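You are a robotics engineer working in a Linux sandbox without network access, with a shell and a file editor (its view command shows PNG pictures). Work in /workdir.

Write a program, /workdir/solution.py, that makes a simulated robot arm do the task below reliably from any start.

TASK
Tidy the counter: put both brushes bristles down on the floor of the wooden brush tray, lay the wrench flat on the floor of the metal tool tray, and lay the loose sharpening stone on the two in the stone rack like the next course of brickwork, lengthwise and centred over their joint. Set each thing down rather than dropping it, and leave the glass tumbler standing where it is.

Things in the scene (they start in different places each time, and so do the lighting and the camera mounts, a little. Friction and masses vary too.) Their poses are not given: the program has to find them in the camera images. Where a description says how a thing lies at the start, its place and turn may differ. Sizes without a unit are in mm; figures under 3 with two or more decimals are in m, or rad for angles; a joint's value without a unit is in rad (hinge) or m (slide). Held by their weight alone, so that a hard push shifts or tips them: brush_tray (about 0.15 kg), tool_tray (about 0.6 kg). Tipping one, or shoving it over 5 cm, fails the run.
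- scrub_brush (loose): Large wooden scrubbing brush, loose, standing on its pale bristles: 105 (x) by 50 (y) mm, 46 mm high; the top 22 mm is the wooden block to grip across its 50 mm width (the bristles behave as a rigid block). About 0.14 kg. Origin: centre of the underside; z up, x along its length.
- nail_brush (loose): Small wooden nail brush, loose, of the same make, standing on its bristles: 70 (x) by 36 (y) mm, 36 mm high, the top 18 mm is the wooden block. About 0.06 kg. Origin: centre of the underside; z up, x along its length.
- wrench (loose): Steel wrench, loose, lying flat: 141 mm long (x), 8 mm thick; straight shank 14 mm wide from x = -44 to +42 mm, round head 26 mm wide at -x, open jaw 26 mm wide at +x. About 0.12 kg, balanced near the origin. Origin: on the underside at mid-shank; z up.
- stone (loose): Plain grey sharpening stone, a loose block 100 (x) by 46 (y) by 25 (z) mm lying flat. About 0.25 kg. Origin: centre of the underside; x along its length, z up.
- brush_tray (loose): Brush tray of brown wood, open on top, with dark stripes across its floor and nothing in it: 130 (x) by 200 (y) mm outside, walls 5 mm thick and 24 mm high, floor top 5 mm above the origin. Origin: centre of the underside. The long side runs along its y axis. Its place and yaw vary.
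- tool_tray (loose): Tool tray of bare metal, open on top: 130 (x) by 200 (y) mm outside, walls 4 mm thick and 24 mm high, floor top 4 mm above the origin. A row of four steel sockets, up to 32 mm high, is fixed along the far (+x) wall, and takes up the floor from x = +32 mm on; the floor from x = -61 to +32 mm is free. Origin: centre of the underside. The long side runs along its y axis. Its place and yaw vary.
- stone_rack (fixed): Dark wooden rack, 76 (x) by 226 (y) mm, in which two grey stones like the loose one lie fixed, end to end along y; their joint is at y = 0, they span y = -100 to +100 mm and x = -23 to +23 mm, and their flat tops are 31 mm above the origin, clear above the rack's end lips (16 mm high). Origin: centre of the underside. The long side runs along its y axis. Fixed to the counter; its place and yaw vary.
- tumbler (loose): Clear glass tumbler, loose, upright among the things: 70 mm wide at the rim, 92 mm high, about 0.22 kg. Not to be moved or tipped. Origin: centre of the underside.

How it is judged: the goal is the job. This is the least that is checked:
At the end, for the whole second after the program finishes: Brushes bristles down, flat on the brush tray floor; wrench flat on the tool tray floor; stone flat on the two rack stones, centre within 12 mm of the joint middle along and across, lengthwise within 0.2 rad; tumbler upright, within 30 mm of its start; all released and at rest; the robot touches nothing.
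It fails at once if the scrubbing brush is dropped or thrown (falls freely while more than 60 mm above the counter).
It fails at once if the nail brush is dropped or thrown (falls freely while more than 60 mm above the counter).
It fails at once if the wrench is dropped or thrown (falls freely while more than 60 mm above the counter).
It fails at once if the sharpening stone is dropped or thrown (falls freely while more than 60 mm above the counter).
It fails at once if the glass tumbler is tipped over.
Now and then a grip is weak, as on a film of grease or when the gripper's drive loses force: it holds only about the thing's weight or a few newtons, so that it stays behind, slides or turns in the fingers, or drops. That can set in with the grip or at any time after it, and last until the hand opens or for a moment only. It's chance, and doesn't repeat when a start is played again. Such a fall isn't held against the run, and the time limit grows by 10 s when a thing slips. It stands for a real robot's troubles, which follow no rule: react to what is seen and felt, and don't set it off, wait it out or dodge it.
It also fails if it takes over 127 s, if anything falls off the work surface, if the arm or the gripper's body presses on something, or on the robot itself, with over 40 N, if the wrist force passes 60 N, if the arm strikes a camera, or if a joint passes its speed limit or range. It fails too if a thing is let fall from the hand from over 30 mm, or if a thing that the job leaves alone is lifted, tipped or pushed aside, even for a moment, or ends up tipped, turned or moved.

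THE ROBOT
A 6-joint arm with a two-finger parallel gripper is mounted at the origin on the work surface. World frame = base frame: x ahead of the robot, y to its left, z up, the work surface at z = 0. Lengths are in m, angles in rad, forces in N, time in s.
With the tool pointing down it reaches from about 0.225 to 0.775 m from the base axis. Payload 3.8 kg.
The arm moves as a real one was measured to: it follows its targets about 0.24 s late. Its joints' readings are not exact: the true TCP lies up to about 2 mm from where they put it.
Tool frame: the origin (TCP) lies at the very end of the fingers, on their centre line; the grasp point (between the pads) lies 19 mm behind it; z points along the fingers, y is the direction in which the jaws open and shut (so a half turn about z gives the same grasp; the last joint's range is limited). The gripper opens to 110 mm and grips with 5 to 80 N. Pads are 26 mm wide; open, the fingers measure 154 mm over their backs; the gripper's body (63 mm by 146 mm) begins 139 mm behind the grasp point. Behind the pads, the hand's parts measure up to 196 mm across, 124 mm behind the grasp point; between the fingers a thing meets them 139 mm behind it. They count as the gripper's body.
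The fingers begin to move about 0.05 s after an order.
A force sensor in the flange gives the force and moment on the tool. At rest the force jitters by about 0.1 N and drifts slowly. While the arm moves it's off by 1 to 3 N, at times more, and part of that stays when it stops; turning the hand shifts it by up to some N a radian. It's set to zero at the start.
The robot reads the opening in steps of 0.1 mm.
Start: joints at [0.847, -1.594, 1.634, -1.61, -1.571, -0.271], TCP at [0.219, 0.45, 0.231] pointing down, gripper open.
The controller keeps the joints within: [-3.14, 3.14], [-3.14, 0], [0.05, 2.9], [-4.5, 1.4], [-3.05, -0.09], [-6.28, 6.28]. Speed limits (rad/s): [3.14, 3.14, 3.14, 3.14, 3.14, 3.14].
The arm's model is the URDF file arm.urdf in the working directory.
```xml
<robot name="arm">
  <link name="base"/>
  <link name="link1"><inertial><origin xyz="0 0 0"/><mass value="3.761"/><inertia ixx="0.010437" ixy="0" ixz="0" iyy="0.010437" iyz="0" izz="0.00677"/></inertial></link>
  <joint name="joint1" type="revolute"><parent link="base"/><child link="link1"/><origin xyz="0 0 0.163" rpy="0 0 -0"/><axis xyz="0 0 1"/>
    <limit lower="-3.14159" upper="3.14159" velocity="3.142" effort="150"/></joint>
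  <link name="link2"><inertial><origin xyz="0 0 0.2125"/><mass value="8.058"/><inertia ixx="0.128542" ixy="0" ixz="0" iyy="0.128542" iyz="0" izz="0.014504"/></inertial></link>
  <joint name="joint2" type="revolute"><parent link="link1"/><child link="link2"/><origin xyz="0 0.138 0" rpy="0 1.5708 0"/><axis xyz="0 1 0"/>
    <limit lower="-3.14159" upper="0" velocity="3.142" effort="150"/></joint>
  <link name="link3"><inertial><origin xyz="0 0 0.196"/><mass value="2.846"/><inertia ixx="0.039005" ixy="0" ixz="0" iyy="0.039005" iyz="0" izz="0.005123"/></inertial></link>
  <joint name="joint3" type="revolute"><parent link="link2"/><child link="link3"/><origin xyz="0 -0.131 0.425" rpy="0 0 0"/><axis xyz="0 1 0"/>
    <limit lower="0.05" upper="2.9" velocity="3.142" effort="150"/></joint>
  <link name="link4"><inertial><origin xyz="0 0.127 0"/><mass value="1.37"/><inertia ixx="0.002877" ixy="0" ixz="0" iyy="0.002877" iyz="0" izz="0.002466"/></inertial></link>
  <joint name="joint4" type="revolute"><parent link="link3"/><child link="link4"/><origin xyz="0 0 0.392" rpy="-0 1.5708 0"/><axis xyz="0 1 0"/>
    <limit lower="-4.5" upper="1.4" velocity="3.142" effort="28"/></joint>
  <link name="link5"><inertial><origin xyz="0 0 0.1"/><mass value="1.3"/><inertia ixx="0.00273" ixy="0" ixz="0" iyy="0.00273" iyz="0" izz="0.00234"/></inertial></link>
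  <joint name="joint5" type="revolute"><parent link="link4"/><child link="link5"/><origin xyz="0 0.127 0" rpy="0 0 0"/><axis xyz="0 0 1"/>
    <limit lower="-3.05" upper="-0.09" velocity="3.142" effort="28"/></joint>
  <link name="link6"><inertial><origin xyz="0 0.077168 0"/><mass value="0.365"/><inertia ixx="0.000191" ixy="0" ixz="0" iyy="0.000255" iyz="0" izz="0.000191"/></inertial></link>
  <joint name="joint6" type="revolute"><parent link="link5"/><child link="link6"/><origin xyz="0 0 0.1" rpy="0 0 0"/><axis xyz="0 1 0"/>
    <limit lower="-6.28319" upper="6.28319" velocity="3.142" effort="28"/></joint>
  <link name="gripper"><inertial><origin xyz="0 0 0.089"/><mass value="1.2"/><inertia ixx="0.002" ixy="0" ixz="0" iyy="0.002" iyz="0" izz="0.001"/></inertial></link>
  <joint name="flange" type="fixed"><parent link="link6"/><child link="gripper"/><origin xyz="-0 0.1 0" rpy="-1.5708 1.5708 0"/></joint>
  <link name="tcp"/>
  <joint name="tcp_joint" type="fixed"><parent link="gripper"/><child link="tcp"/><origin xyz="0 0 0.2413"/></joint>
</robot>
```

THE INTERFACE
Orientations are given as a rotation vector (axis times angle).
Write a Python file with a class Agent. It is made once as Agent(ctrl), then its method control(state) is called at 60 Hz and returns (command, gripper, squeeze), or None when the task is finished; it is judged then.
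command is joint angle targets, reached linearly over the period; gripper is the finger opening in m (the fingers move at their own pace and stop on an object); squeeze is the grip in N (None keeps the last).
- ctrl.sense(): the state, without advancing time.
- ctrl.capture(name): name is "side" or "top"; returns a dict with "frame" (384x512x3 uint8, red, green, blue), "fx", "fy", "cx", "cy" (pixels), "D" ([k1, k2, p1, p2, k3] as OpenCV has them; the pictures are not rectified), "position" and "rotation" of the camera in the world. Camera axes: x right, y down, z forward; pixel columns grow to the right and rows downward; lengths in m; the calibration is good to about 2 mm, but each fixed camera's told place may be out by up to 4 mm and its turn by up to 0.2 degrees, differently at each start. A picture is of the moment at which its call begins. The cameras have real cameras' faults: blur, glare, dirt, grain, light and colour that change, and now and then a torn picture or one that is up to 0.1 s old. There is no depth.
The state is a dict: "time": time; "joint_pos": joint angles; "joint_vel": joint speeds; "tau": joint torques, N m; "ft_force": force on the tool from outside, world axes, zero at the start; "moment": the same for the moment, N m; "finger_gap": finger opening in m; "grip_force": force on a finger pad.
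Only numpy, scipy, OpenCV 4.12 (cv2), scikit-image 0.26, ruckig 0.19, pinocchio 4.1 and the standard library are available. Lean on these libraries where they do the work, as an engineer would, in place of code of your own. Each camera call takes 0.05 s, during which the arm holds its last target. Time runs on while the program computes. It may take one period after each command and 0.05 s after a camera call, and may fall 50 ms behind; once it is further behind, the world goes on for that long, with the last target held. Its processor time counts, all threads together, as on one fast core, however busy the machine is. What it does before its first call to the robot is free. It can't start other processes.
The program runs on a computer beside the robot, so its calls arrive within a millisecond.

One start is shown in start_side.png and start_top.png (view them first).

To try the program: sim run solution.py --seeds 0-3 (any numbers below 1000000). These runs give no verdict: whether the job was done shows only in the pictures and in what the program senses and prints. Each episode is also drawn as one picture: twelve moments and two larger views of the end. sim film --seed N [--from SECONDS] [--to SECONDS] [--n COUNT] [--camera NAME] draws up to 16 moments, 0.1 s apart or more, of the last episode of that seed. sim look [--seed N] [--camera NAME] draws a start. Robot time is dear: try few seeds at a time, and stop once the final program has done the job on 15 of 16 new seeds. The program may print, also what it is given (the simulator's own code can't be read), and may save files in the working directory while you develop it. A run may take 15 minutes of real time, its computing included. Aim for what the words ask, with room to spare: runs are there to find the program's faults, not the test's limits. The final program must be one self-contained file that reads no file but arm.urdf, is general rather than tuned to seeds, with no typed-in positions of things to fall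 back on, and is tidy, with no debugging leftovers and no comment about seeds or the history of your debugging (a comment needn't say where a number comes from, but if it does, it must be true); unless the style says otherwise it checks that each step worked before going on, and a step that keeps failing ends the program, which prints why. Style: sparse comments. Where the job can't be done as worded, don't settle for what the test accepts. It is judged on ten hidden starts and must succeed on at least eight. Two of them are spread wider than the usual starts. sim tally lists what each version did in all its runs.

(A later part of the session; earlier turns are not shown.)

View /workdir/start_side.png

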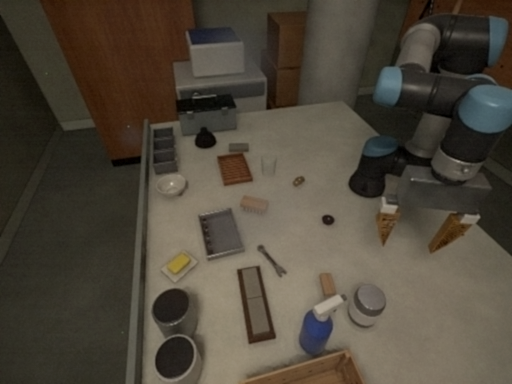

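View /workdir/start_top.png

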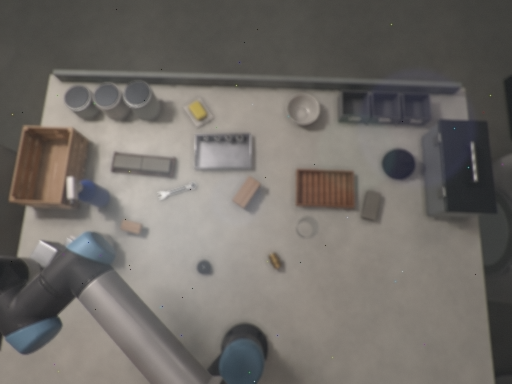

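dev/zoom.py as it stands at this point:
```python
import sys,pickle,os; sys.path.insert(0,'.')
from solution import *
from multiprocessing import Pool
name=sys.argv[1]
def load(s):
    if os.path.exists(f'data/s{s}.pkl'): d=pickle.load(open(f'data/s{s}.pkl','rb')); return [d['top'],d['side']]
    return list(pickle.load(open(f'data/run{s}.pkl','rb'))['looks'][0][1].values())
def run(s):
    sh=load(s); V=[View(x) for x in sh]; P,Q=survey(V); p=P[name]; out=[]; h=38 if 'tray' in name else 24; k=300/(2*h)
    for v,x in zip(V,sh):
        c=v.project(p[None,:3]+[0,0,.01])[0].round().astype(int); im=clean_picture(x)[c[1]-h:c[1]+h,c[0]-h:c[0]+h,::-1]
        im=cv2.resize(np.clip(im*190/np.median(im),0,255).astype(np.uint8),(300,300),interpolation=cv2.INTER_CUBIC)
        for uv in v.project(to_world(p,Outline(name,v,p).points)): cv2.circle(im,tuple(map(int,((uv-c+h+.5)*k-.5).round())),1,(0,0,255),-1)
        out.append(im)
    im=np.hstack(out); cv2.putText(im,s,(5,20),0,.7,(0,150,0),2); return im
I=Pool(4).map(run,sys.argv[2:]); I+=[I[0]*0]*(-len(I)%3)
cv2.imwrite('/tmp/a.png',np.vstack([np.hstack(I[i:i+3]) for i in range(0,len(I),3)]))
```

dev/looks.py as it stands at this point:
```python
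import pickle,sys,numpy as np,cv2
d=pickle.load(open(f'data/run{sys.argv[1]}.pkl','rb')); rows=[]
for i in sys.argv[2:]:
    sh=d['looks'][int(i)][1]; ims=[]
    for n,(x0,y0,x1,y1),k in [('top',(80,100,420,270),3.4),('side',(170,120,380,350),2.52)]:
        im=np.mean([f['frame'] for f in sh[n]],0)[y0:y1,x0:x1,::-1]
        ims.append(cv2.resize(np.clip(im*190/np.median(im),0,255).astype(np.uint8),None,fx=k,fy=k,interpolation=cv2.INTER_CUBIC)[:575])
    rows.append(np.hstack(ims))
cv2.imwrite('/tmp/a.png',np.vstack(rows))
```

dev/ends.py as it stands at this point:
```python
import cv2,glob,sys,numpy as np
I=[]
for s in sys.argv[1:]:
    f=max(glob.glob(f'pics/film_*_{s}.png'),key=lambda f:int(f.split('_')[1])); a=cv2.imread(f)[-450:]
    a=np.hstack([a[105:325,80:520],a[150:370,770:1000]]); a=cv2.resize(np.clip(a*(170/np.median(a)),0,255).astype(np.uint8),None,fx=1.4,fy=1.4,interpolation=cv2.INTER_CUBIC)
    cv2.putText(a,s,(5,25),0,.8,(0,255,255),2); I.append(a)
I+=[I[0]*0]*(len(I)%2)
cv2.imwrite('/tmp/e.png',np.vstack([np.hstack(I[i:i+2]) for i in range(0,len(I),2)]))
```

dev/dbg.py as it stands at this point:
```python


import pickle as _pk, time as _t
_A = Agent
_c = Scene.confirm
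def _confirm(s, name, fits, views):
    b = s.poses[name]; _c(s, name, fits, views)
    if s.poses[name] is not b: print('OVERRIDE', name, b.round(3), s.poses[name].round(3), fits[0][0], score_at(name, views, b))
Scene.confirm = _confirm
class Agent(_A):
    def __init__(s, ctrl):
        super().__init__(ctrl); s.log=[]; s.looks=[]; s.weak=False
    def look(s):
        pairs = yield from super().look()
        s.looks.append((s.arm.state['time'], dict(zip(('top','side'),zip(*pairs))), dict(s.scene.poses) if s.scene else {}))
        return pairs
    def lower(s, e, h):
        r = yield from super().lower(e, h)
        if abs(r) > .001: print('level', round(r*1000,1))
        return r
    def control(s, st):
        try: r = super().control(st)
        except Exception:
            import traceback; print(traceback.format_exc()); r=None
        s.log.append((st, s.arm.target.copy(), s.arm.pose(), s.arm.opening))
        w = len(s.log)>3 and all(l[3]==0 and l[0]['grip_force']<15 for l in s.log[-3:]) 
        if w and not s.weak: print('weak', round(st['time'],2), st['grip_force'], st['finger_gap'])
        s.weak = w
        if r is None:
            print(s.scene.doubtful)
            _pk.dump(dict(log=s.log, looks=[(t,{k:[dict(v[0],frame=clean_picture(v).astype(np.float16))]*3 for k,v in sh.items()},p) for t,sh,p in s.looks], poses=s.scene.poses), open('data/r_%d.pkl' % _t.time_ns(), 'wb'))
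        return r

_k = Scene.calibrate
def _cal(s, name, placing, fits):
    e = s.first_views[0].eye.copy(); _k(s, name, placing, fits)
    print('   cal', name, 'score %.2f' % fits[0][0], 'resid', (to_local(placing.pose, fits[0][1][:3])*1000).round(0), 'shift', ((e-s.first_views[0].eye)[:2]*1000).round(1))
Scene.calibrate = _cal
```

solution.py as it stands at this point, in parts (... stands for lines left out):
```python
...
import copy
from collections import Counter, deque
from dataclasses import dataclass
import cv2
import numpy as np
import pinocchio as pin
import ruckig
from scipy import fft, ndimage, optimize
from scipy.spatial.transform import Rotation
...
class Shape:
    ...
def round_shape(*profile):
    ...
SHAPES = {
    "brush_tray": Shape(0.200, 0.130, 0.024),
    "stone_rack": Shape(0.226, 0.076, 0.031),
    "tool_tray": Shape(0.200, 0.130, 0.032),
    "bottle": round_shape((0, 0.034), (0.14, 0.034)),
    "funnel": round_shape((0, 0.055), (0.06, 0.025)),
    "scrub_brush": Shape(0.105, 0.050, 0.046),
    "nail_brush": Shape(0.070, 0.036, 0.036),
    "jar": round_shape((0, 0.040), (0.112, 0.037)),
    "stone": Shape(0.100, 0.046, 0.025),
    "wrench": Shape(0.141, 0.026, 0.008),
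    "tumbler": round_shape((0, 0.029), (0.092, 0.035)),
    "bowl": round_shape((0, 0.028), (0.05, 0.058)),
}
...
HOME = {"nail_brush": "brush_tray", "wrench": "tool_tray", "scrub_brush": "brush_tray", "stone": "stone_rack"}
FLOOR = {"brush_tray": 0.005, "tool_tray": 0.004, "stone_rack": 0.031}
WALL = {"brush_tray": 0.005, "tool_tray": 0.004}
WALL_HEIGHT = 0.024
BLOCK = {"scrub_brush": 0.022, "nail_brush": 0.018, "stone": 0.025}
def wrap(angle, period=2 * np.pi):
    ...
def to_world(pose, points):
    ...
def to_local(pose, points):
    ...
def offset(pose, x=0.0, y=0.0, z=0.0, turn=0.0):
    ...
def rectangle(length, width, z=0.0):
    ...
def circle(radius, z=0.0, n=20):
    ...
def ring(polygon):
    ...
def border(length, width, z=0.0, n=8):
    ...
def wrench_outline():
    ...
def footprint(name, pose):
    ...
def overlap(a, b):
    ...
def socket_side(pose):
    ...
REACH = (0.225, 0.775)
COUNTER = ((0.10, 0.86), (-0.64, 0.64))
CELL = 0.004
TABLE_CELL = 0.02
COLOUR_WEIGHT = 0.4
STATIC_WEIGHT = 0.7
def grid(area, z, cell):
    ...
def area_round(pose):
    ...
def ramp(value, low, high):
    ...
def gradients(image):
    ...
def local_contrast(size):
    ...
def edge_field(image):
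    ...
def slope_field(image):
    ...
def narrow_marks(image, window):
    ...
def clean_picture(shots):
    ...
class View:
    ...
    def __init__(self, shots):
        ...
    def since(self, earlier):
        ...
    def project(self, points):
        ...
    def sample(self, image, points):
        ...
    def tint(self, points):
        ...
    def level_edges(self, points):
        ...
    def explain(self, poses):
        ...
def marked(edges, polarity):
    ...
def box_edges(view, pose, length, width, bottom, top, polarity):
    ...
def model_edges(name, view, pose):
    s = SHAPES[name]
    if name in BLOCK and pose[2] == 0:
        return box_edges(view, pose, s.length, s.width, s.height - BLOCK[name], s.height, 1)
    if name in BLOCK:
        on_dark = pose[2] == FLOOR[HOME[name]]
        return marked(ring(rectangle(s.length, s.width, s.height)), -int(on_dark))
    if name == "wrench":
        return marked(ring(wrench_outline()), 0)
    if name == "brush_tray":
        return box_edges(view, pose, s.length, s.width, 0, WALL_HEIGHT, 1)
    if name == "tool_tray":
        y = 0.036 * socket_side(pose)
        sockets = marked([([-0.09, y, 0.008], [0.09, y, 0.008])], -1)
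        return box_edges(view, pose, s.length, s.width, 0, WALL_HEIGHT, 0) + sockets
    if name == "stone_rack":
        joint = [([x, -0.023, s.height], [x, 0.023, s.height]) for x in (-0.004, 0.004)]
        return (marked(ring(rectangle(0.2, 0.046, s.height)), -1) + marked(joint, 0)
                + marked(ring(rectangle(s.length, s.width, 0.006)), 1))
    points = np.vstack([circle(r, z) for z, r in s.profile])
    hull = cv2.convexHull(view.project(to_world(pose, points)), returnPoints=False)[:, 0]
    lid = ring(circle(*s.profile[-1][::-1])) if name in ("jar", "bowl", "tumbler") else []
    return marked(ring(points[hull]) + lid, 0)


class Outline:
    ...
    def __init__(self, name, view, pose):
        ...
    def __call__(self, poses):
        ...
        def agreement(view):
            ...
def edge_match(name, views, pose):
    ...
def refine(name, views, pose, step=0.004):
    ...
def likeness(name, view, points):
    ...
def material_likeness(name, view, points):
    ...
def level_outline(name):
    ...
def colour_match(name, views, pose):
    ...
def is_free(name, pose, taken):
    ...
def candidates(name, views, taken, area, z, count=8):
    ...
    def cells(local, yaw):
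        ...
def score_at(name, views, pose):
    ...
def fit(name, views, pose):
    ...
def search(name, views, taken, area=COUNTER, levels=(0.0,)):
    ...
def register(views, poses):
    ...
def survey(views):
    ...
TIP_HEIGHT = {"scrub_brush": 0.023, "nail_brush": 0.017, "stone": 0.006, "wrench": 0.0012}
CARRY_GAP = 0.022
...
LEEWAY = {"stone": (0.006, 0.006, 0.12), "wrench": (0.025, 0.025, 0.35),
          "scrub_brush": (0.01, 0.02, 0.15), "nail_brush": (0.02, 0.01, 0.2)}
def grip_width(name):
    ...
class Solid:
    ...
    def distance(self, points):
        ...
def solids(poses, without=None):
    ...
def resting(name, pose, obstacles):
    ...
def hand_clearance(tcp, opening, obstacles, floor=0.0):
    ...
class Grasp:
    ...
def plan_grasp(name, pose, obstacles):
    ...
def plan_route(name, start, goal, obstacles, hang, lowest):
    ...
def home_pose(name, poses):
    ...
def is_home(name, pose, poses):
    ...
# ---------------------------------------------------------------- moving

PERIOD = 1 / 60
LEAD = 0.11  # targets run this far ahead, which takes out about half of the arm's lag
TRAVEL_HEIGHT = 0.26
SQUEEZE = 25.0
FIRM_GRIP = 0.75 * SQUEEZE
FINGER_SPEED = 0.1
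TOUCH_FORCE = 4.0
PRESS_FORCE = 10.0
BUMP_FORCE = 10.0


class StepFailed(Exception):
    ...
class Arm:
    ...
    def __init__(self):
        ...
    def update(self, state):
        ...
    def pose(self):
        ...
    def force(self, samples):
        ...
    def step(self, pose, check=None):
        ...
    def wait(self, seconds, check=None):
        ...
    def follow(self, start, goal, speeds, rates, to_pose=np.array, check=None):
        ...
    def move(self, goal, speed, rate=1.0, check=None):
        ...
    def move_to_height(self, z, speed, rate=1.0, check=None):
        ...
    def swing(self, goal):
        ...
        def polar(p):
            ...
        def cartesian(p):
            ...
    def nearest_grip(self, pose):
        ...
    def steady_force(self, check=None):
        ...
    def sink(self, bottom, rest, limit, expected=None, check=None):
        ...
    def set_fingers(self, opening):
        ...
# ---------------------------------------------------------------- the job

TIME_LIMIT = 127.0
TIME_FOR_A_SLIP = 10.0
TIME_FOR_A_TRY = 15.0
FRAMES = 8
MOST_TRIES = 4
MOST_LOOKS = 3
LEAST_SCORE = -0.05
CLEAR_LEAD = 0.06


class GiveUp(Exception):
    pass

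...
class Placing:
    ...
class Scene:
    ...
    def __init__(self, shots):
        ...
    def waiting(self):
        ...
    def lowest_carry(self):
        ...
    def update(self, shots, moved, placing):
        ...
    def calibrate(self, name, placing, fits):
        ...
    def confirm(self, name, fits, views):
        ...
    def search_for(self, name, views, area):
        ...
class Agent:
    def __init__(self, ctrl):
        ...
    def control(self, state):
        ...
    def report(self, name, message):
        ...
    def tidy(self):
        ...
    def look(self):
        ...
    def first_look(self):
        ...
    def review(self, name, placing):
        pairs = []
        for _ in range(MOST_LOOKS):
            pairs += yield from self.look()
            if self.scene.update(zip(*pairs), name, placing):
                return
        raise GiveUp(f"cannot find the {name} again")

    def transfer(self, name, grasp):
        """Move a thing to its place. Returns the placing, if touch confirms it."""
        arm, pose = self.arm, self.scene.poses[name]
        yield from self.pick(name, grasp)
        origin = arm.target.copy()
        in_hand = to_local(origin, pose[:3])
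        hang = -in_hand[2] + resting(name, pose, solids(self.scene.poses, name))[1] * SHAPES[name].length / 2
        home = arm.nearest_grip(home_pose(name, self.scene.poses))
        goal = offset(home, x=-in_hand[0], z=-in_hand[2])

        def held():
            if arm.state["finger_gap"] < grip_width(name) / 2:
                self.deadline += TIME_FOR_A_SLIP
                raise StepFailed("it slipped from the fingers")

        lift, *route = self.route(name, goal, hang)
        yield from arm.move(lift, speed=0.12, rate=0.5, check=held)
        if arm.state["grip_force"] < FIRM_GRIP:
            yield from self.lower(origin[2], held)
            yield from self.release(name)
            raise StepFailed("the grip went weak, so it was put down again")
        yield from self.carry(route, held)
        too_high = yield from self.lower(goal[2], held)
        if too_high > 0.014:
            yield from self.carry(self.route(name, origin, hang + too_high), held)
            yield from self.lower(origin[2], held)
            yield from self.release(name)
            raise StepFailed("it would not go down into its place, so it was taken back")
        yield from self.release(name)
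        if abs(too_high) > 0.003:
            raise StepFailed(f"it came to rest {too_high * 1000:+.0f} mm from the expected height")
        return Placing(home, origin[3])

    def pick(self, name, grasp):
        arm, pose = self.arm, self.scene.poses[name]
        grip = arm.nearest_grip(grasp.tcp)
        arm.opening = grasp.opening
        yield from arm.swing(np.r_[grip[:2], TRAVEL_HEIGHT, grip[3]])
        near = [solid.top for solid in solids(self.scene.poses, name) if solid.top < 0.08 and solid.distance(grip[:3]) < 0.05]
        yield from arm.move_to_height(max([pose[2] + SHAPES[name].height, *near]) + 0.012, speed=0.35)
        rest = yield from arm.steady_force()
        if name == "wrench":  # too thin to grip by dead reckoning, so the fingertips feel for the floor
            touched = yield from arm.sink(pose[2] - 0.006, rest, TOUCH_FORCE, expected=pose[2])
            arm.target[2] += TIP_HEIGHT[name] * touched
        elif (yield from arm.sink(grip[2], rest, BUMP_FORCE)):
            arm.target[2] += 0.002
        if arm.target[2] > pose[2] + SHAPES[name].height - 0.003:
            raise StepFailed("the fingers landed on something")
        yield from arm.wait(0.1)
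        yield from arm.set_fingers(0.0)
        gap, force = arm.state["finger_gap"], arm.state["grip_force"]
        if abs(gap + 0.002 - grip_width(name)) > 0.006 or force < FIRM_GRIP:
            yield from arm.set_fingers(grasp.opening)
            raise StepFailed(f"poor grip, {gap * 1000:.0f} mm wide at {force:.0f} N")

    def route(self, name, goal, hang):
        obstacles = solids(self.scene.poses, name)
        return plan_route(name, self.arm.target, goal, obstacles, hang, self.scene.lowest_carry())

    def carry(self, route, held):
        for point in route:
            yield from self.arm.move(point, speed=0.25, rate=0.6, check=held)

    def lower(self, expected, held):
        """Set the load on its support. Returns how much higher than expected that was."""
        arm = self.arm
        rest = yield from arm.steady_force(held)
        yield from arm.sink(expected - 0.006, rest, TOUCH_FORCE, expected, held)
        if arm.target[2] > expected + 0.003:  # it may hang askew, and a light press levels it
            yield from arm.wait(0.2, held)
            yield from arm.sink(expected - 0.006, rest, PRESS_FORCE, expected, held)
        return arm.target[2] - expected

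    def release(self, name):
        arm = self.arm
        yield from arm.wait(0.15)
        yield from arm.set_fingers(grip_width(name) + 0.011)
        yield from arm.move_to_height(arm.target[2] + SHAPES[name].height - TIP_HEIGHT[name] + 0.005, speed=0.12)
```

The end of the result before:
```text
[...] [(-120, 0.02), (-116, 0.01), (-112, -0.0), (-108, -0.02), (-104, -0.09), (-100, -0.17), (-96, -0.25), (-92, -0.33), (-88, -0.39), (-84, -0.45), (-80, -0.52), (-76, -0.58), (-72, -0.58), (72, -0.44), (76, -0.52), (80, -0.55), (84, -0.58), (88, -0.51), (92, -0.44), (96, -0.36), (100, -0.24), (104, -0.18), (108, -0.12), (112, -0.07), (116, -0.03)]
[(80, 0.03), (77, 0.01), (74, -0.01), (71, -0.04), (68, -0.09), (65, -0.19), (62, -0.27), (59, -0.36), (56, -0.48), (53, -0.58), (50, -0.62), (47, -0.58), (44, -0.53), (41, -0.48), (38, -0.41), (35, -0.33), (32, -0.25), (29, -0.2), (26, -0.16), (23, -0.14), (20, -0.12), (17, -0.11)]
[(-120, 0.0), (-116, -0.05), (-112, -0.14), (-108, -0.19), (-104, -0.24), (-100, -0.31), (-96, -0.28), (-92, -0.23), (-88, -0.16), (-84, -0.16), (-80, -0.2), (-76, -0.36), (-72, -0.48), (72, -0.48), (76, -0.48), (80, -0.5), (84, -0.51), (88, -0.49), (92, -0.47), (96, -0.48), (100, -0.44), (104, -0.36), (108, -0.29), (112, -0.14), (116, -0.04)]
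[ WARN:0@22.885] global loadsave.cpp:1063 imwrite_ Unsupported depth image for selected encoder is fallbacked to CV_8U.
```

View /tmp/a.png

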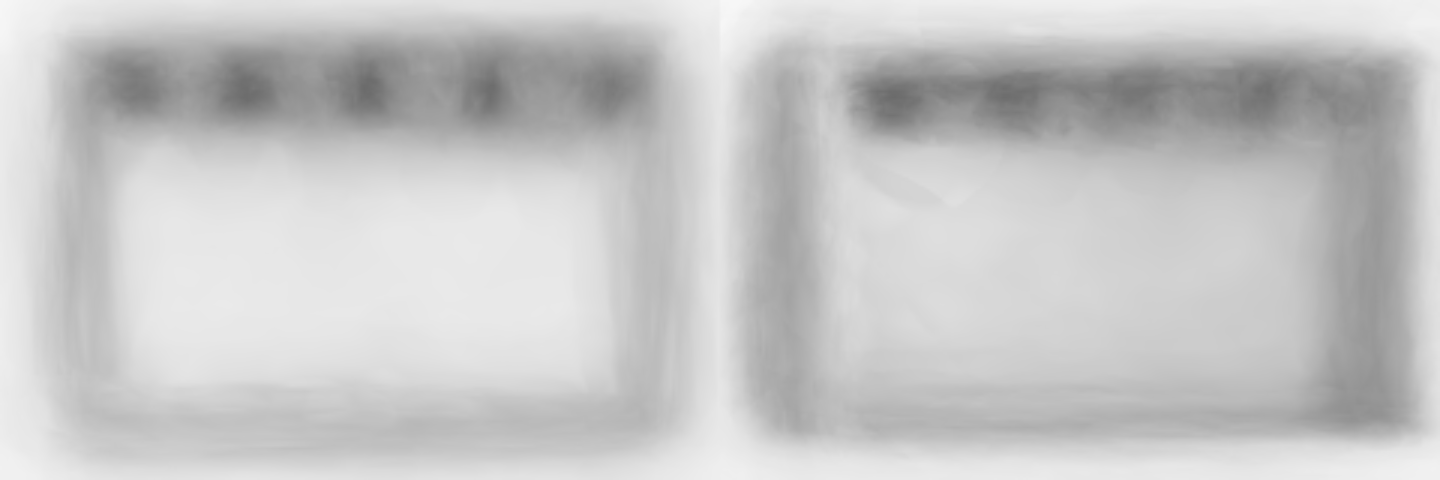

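```bash
cd /workdir; python - <<'E'
s=open('solution.py').read()
s=s.replace('''        y = 0.036 * socket_side(pose)
        sockets = marked([([-0.09, y, 0.008], [0.09, y, 0.008])], -1)
        return box_edges(view, pose, s.length, s.width, 0, WALL_HEIGHT, 0) + sockets
''','''        near, far = ([([-0.085, y, 0.01], [0.085, y, 0.01])] for y in np.array([0.038, 0.06]) * socket_side(pose))
        dark_rail = 2 * marked(near, -1) + marked(far, 1)
        return box_edges(view, pose, s.length, s.width, 0, WALL_HEIGHT, 0) + dark_rail
''')
a=s.index("    def transfer"); 
s=s[:a]+'''    def transfer(self, name, grasp):
        """Move a thing to its place. Returns the placing, if touch confirms it."""
        arm, poses = self.arm, self.scene.poses
        yield from self.approach(name, grasp)
        origin = arm.target.copy()
        in_hand = to_local(origin, poses[name][:3])
        slope = resting(name, poses[name], solids(poses, name))[1]
        hang = -in_hand[2] + slope * SHAPES[name].length / 2
        home = arm.nearest_grip(home_pose(name, poses))
        goal = offset(home, x=-in_hand[0], z=-in_hand[2])
        lift, *route = self.route(name, goal, hang)
        yield from self.take_up(name, grasp, lift)
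        yield from self.carry(name, route)
        too_high = yield from self.lower(name, goal[2])
        if too_high > 0.014:
            yield from self.carry(name, self.route(name, origin, hang + too_high))
            yield from self.lower(name, origin[2])
            yield from self.release(name)
            raise StepFailed("it would not go down into its place, so it was taken back")
        yield from self.release(name)
        if abs(too_high) > 0.003:
            raise StepFailed(f"it came to rest {too_high * 1000:+.0f} mm from the expected height")
        return Placing(home, origin[3])

    def route(self, name, goal, hang):
        obstacles = solids(self.scene.poses, name)
        return plan_route(name, self.arm.target, goal, obstacles, hang, self.scene.lowest_carry())

    def hold_check(self, name):
        def check():
            if self.arm.state["finger_gap"] < grip_width(name) / 2:
                self.deadline += TIME_FOR_A_SLIP
                raise StepFailed("it slipped from the fingers")
        return check

    def approach(self, name, grasp):
        """Bring the open fingers down on both sides of a thing."""
        arm, pose = self.arm, self.scene.poses[name]
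        top = pose[2] + SHAPES[name].height
        grip = arm.nearest_grip(grasp.tcp)
        arm.opening = grasp.opening
        yield from arm.swing(np.r_[grip[:2], TRAVEL_HEIGHT, grip[3]])
        near = [solid.top for solid in solids(self.scene.poses, name) if solid.distance(grip[:3]) < 0.05]
        yield from arm.move_to_height(min(max([top, *near]), 0.115) + 0.012, speed=0.35)
        rest = yield from arm.steady_force()
        if name == "wrench":  # too thin to grip by dead reckoning, so the fingertips feel for the floor
            if not (yield from arm.sink(-0.005, rest, TOUCH_FORCE, expected=pose[2])):
                raise StepFailed("the fingers found no floor")
            arm.target[2] += TIP_HEIGHT[name]
        elif (yield from arm.sink(grip[2], rest, BUMP_FORCE)):
            arm.target[2] += 0.002
        if arm.target[2] > top - 0.003:
            raise StepFailed("the fingers landed on something")
        yield from arm.wait(0.1)

    def take_up(self, name, grasp, lift):
        """Grip and lift. If the grip is felt to weaken, put the thing down and grip afresh."""
        arm, held = self.arm, self.hold_check(name)
        origin = arm.target.copy()
        for regrips in range(MOST_REGRIPS + 1):
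            yield from arm.set_fingers(0.0)
            gap = arm.state["finger_gap"]
            if abs(gap + PAD_GIVE - grip_width(name)) > 0.003:
                yield from arm.set_fingers(grasp.opening)
                raise StepFailed(f"the fingers closed to {gap * 1000:.0f} mm, which is not its width")
            last = regrips == MOST_REGRIPS
            if last or arm.state["grip_force"] > FIRM_GRIP:
                yield from arm.move(lift, speed=0.12, rate=0.5, check=held)
                if last or arm.state["grip_force"] > FIRM_GRIP:
                    return
                rest = yield from arm.steady_force(held)
                yield from arm.sink(origin[2], rest, BUMP_FORCE, check=held)
                yield from arm.wait(0.15)
            self.report(name, "weak grip, gripping again")
            yield from arm.set_fingers(grasp.opening)
            yield from arm.move(origin, speed=0.04)

    def carry(self, name, route):
        for point in route:
            yield from self.arm.move(point, speed=0.25, rate=0.6, check=self.hold_check(name))

    def lower(self, name, expected):
        """Set the load on its support. Returns how much higher than expected that was."""
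        arm, held = self.arm, self.hold_check(name)
        rest = yield from arm.steady_force(held)
        yield from arm.sink(expected - 0.005, rest, TOUCH_FORCE, expected, held)
        if arm.target[2] > expected + 0.003:  # it may hang askew, and a light press levels it
            yield from arm.wait(0.2, held)
            yield from arm.sink(expected - 0.005, rest, PRESS_FORCE, expected, held)
        return arm.target[2] - expected

    def release(self, name):
        arm = self.arm
        yield from arm.wait(0.15)
        yield from arm.set_fingers(grip_width(name) + 0.011)
        yield from arm.move_to_height(arm.target[2] + SHAPES[name].height - TIP_HEIGHT[name] + 0.005, speed=0.12)
'''
s=s.replace("MOST_LOOKS = 3\n","MOST_REGRIPS = 2\nMOST_LOOKS = 3\n").replace("FINGER_SPEED =","PAD_GIVE = 0.002\nFINGER_SPEED =")
open('solution.py','w').write(s)
E
sed -i 's/def lower(s, e, h):/def lower(s, e, h):/' dev/dbg.py
export OMP_NUM_THREADS=1; python dev/zoom.py tool_tray 103 104 108 109 0 3 4 6 9 12 13 22 19 11 23; python dev/tv.py $(seq 0 35) | awk '{print $1,$2,$3,$6,$7}' | paste - - - - 
```

View /tmp/a.png

```text
0 brush_t 0.57/0.32 tool_tr 0.30/0.14	1 brush_t 0.58/0.29 tool_tr 0.39/0.30	2 brush_t 0.58/0.38 tool_tr 0.40/0.19	3 brush_t 0.61/0.39 tool_tr 0.25/0.09
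4 brush_t 0.52/0.34 tool_tr 0.28/1.28	5 brush_t 0.54/0.30 tool_tr 0.41/0.27	6 brush_t 0.55/1.55 tool_tr 0.28/0.18	7 brush_t 0.59/0.37 tool_tr 0.36/1.36
8 brush_t 0.62/0.30 tool_tr 0.31/1.31	9 brush_t 0.57/0.39 tool_tr 0.38/0.22	10 brush_t 0.56/0.27 tool_tr 0.37/0.27	11 brush_t 0.45/1.45 tool_tr 0.31/0.15
12 brush_t 0.59/0.38 tool_tr 0.27/1.27	13 brush_t 0.60/0.39 tool_tr 0.35/0.17	14 brush_t 0.61/0.39 tool_tr 0.30/0.21	15 brush_t 0.59/0.33 tool_tr 0.31/0.26
16 brush_t 0.56/1.56 tool_tr 0.33/1.33	17 brush_t 0.56/0.39 tool_tr 0.39/0.25	18 brush_t 0.55/0.29 tool_tr 0.37/0.30	19 brush_t 0.57/0.37 tool_tr 0.30/0.25
20 brush_t 0.59/0.43 tool_tr 0.35/0.26	21 brush_t 0.60/0.33 tool_tr 0.34/0.19	22 brush_t 0.59/0.26 tool_tr 0.26/0.13	23 brush_t 0.52/0.32 tool_tr 0.39/0.29
24 brush_t 0.51/0.22 tool_tr 0.39/0.30	25 brush_t 0.60/0.36 tool_tr 0.34/0.22	26 brush_t 0.54/1.54 tool_tr 0.37/0.22	27 brush_t 0.53/1.53 tool_tr 0.30/0.16
28 brush_t 0.62/0.37 tool_tr 0.35/0.13	29 brush_t 0.60/0.36 tool_tr 0.38/0.17	30 brush_t 0.53/0.42 tool_tr 0.36/0.25	31 brush_t 0.56/0.32 tool_tr 0.27/0.20
32 brush_t 0.59/0.39 tool_tr 0.39/0.30	33 brush_t 0.64/0.33 tool_tr 0.38/0.27	34 brush_t 0.59/0.33 tool_tr 0.32/0.25	35 brush_t 0.66/0.46 tool_tr 0.37/0.22
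brush_tray [-0.2 0.8 [ 2.2	stone_rack [0. 0.5 [1.3 1.3	tool_tray [0.5 0.8 [ 3.4	bottle [ 0.5 ] [2.2
funnel [4. 5.5 [2. 3.	scrub_brush [ 0. [ 1.8	nail_brush [-0.3 -4.5 1.9 2.5	jar [1.5 0. [2.5 3.5
stone [ 0.3 ] [	wrench [ 0.5 ] [	tumbler [0.3 1. [1.5 2.5	bowl [2. 1. 4.6 0.
```

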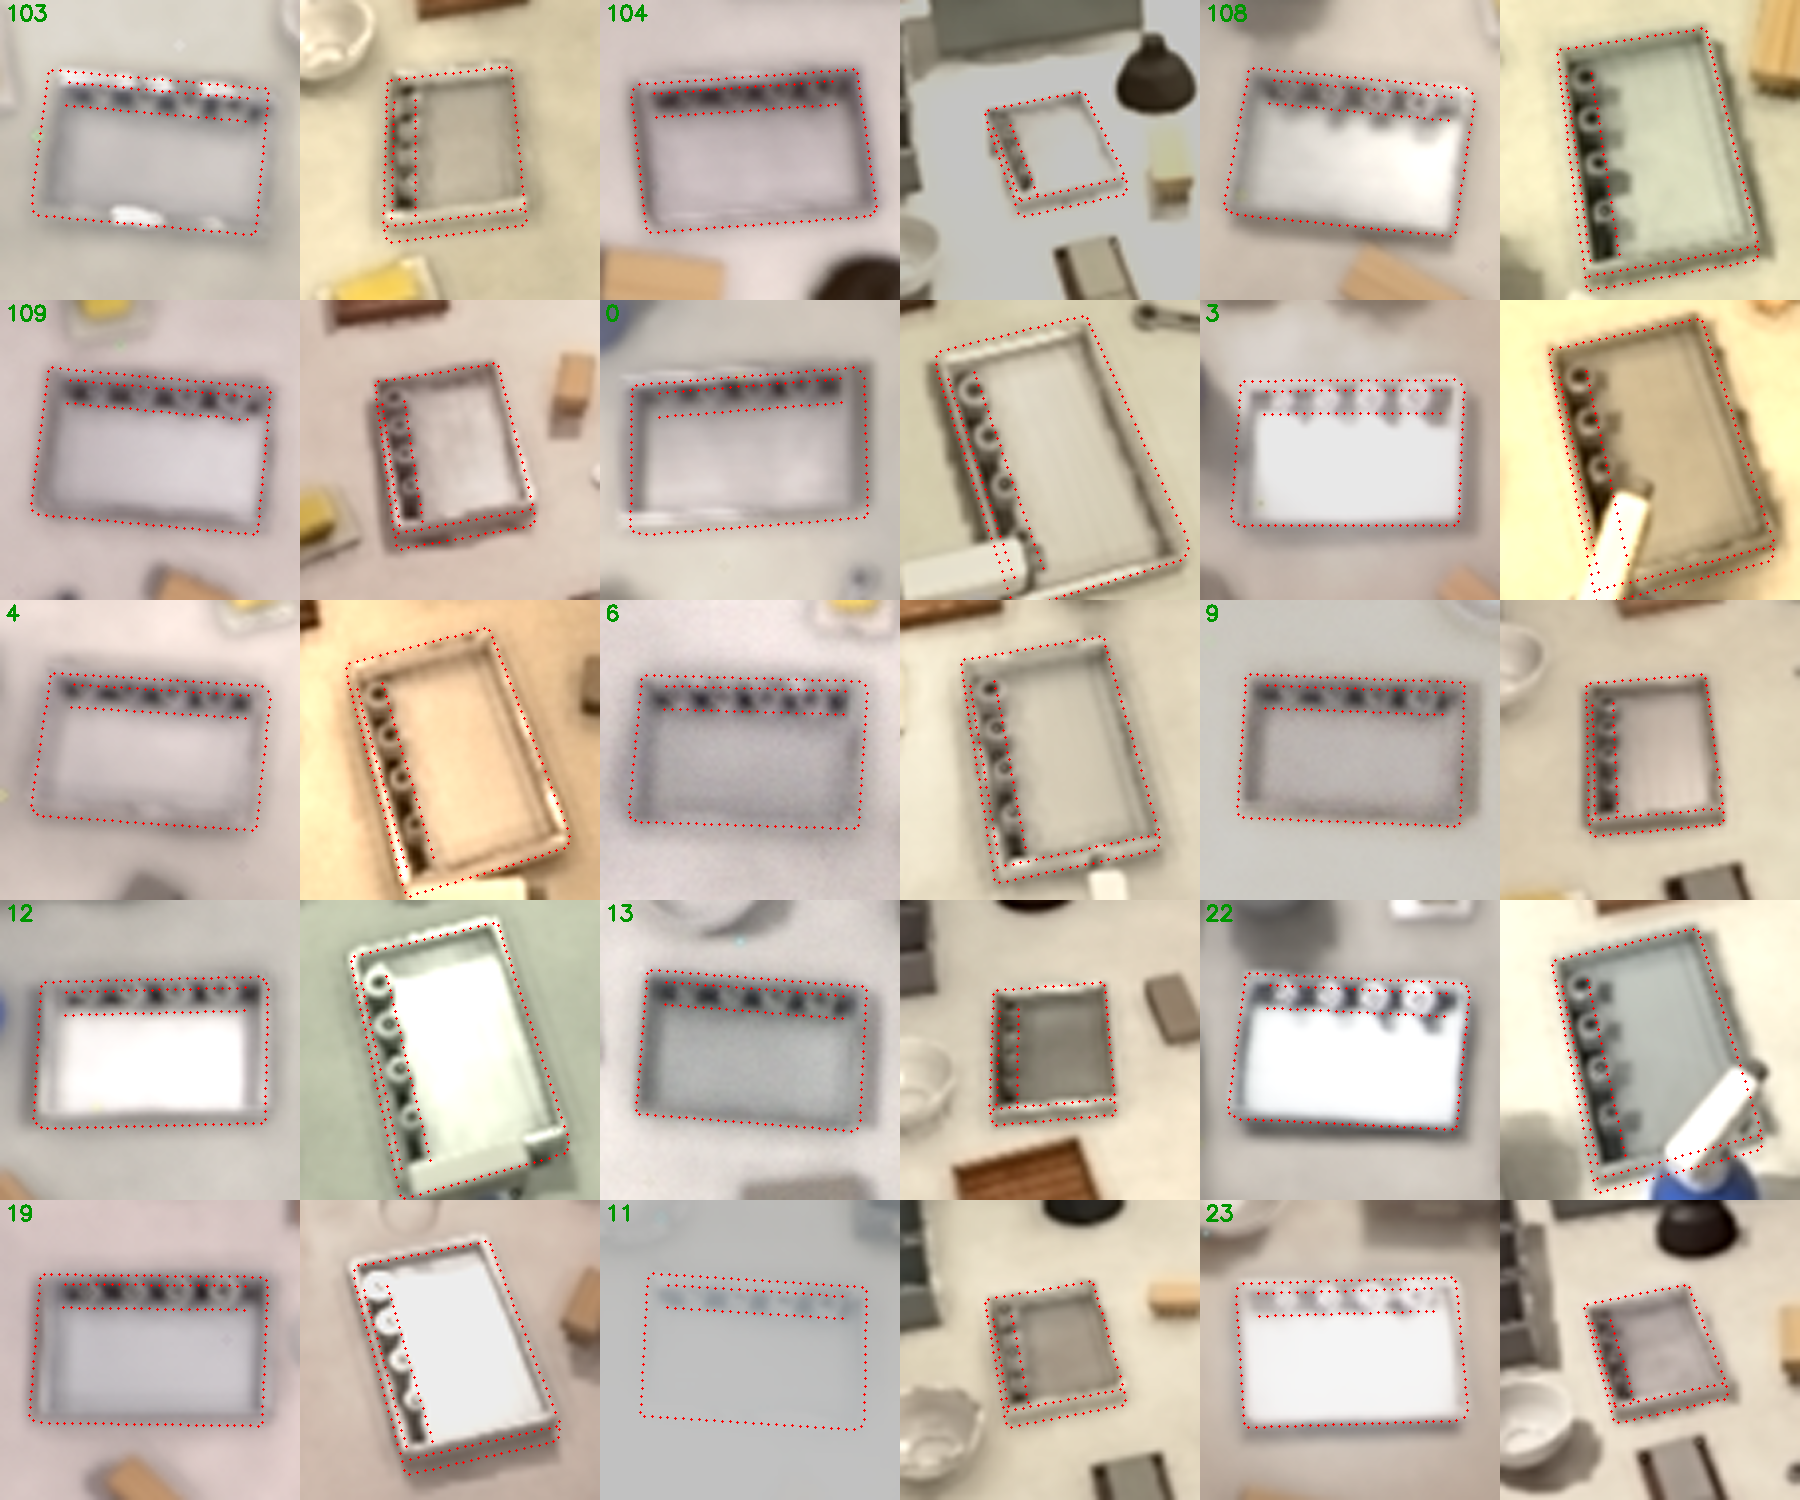

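```bash
cd /workdir; cat > dev/inject.py <<'E'

_B = Agent
class Agent(_B):
    def __init__(s, ctrl):
        super().__init__(ctrl); s.todo = dict(PLAN)
    def carry(s, name, route):
        if name not in s.todo:
            yield from super().carry(name, route); return
        dx, dy, turn = s.todo.pop(name)
        route[-1] = route[-1] + [dx, dy, 0, turn]
        yield from super().carry(name, route)
        rest = yield from s.arm.steady_force()
        yield from s.arm.sink(0, rest, 4.0)
        print('injected', name, s.arm.target.round(3))
        yield from s.arm.set_fingers(grip_width(name)+.03)
        raise StepFailed('injected')
    def review(s, name, placing):
        yield from super().review(name, placing)
        if not placing: print('found', name, s.scene.poses[name].round(3))
E
t(){ (cat solution.py dev/dbg.py; echo "PLAN=$2"; cat dev/inject.py) > dev/injected.py; sim run dev/injected.py --seeds $1 | cut -c1-200; mv data/r_*.pkl data/run$1.pkl; }
t 110 "{'nail_brush':(-.052,0,.3),'wrench':(-.03,0,1.0)}"; t 111 "{'scrub_brush':(-.045,0,.9),'stone':(-.035,0,1.0)}"; python dev/looks.py 110 1 3; cp /tmp/a.png /tmp/b.png; python dev/looks.py 111 3 5; python dev/ends.py 110 111
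```

View /tmp/b.png

View /tmp/a.png

View /tmp/e.png

```text
seed 110: ran (107.43 s, 9.28 s of it while the program computed)
  peaks (forces smoothed over 0.04 s; joint_speed as a share of its limit): {'wrist_N': 27.16, 'joint_speed': 0.58}
  printed:
    injected nail_brush [ 0.422 -0.457  0.04  -5.973]
    14.6 s, nail_brush: injected.
    found nail_brush [ 0.438 -0.457  0.016  0.255]
    17.9 s, nail_brush: not in its place.
    level 10.0
    29.1 s, nail_brush: it came to rest +10 mm from the expected height.
    found nail_brush [ 0.467 -0.459  0.005  3.043]
    32.3 s, nail_brush: in its place.
    injected wrench [ 0.476  0.369  0.024 -3.78 ]
    42.5 s, wrench: injected.
    found wrench [0.492 0.362 0.016 2.409]
    44.8 s, wrench: not in its place.
    level 10.9
    57.6 s, wrench: it came to rest +11 mm from the expected height.
    found wrench [0.503 0.364 0.004 1.415]
    60.0 s, wrench: in its place.
    OVERRIDE stone [ 0.532  0.069  0.031 -4.752] [0.523 0.067 0.031 1.508] 0.23079014 0.072036944
       cal stone score 0.23 resid [-2.  9.  0.] shift [-8.2  0.2]
    75.9 s, stone: not in its place.
    OVERRIDE stone [ 0.54   0.068  0.031 -4.752] [0.546 0.068 0.031 1.568] 0.24896607 0.15295133
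       cal stone score 0.25 resid [ 0. -5.  0.] shift [ 3.1 -0.1]
    88.2 s, stone: in its place.
       cal scrub_brush score 0.34 resid [3. 2. 0.] shift [ 0.9 -1.7]
    103.8 s, scrub_brush: in its place.
    Done: everything is in its place.
    []
seed 110 drawn, picture: /workdir/pics/film_55_110.png
1 run
seed 111: ran (118.12 s, 11.57 s of it while the program computed)
  peaks (forces smoothed over 0.04 s; joint_speed as a share of its limit): {'wrist_N': 23.36, 'joint_speed': 0.57}
  printed:
       cal nail_brush score 0.41 resid [0. 2. 0.] shift [ 0.2 -2.2]
    18.2 s, nail_brush: in its place.
       cal wrench score 0.19 resid [2. 4. 0.] shift [2.4 0.2]
    34.7 s, wrench: in its place.
    injected scrub_brush [ 0.54  -0.251  0.046 -3.717]
    45.8 s, scrub_brush: injected.
    found scrub_brush [ 0.542 -0.245  0.019  2.63 ]
    48.8 s, scrub_brush: not in its place.
    level 10.2
    60.8 s, scrub_brush: it came to rest +10 mm from the expected height.
    found scrub_brush [ 0.583 -0.248  0.005  1.654]
    63.8 s, scrub_brush: in its place.
    injected stone [ 0.617  0.287  0.037 -0.64 ]
    75.5 s, stone: injected.
    found stone [0.608 0.289 0.022 2.513]
    78.0 s, stone: not in its place.
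    level 19.1
    93.8 s, stone: it would not go down into its place, so it was taken back.
    found stone [0.607 0.288 0.021 2.513]
    96.2 s, stone: not in its place.
    level 18.3
    111.6 s, stone: it would not go down into its place, so it was taken back.
    found stone [0.607 0.288 0.021 2.509]
    114.0 s, stone: not in its place.
    Stopping: no time is left to move the stone.
    []
seed 111 drawn, picture: /workdir/pics/film_56_111.png
1 run
```

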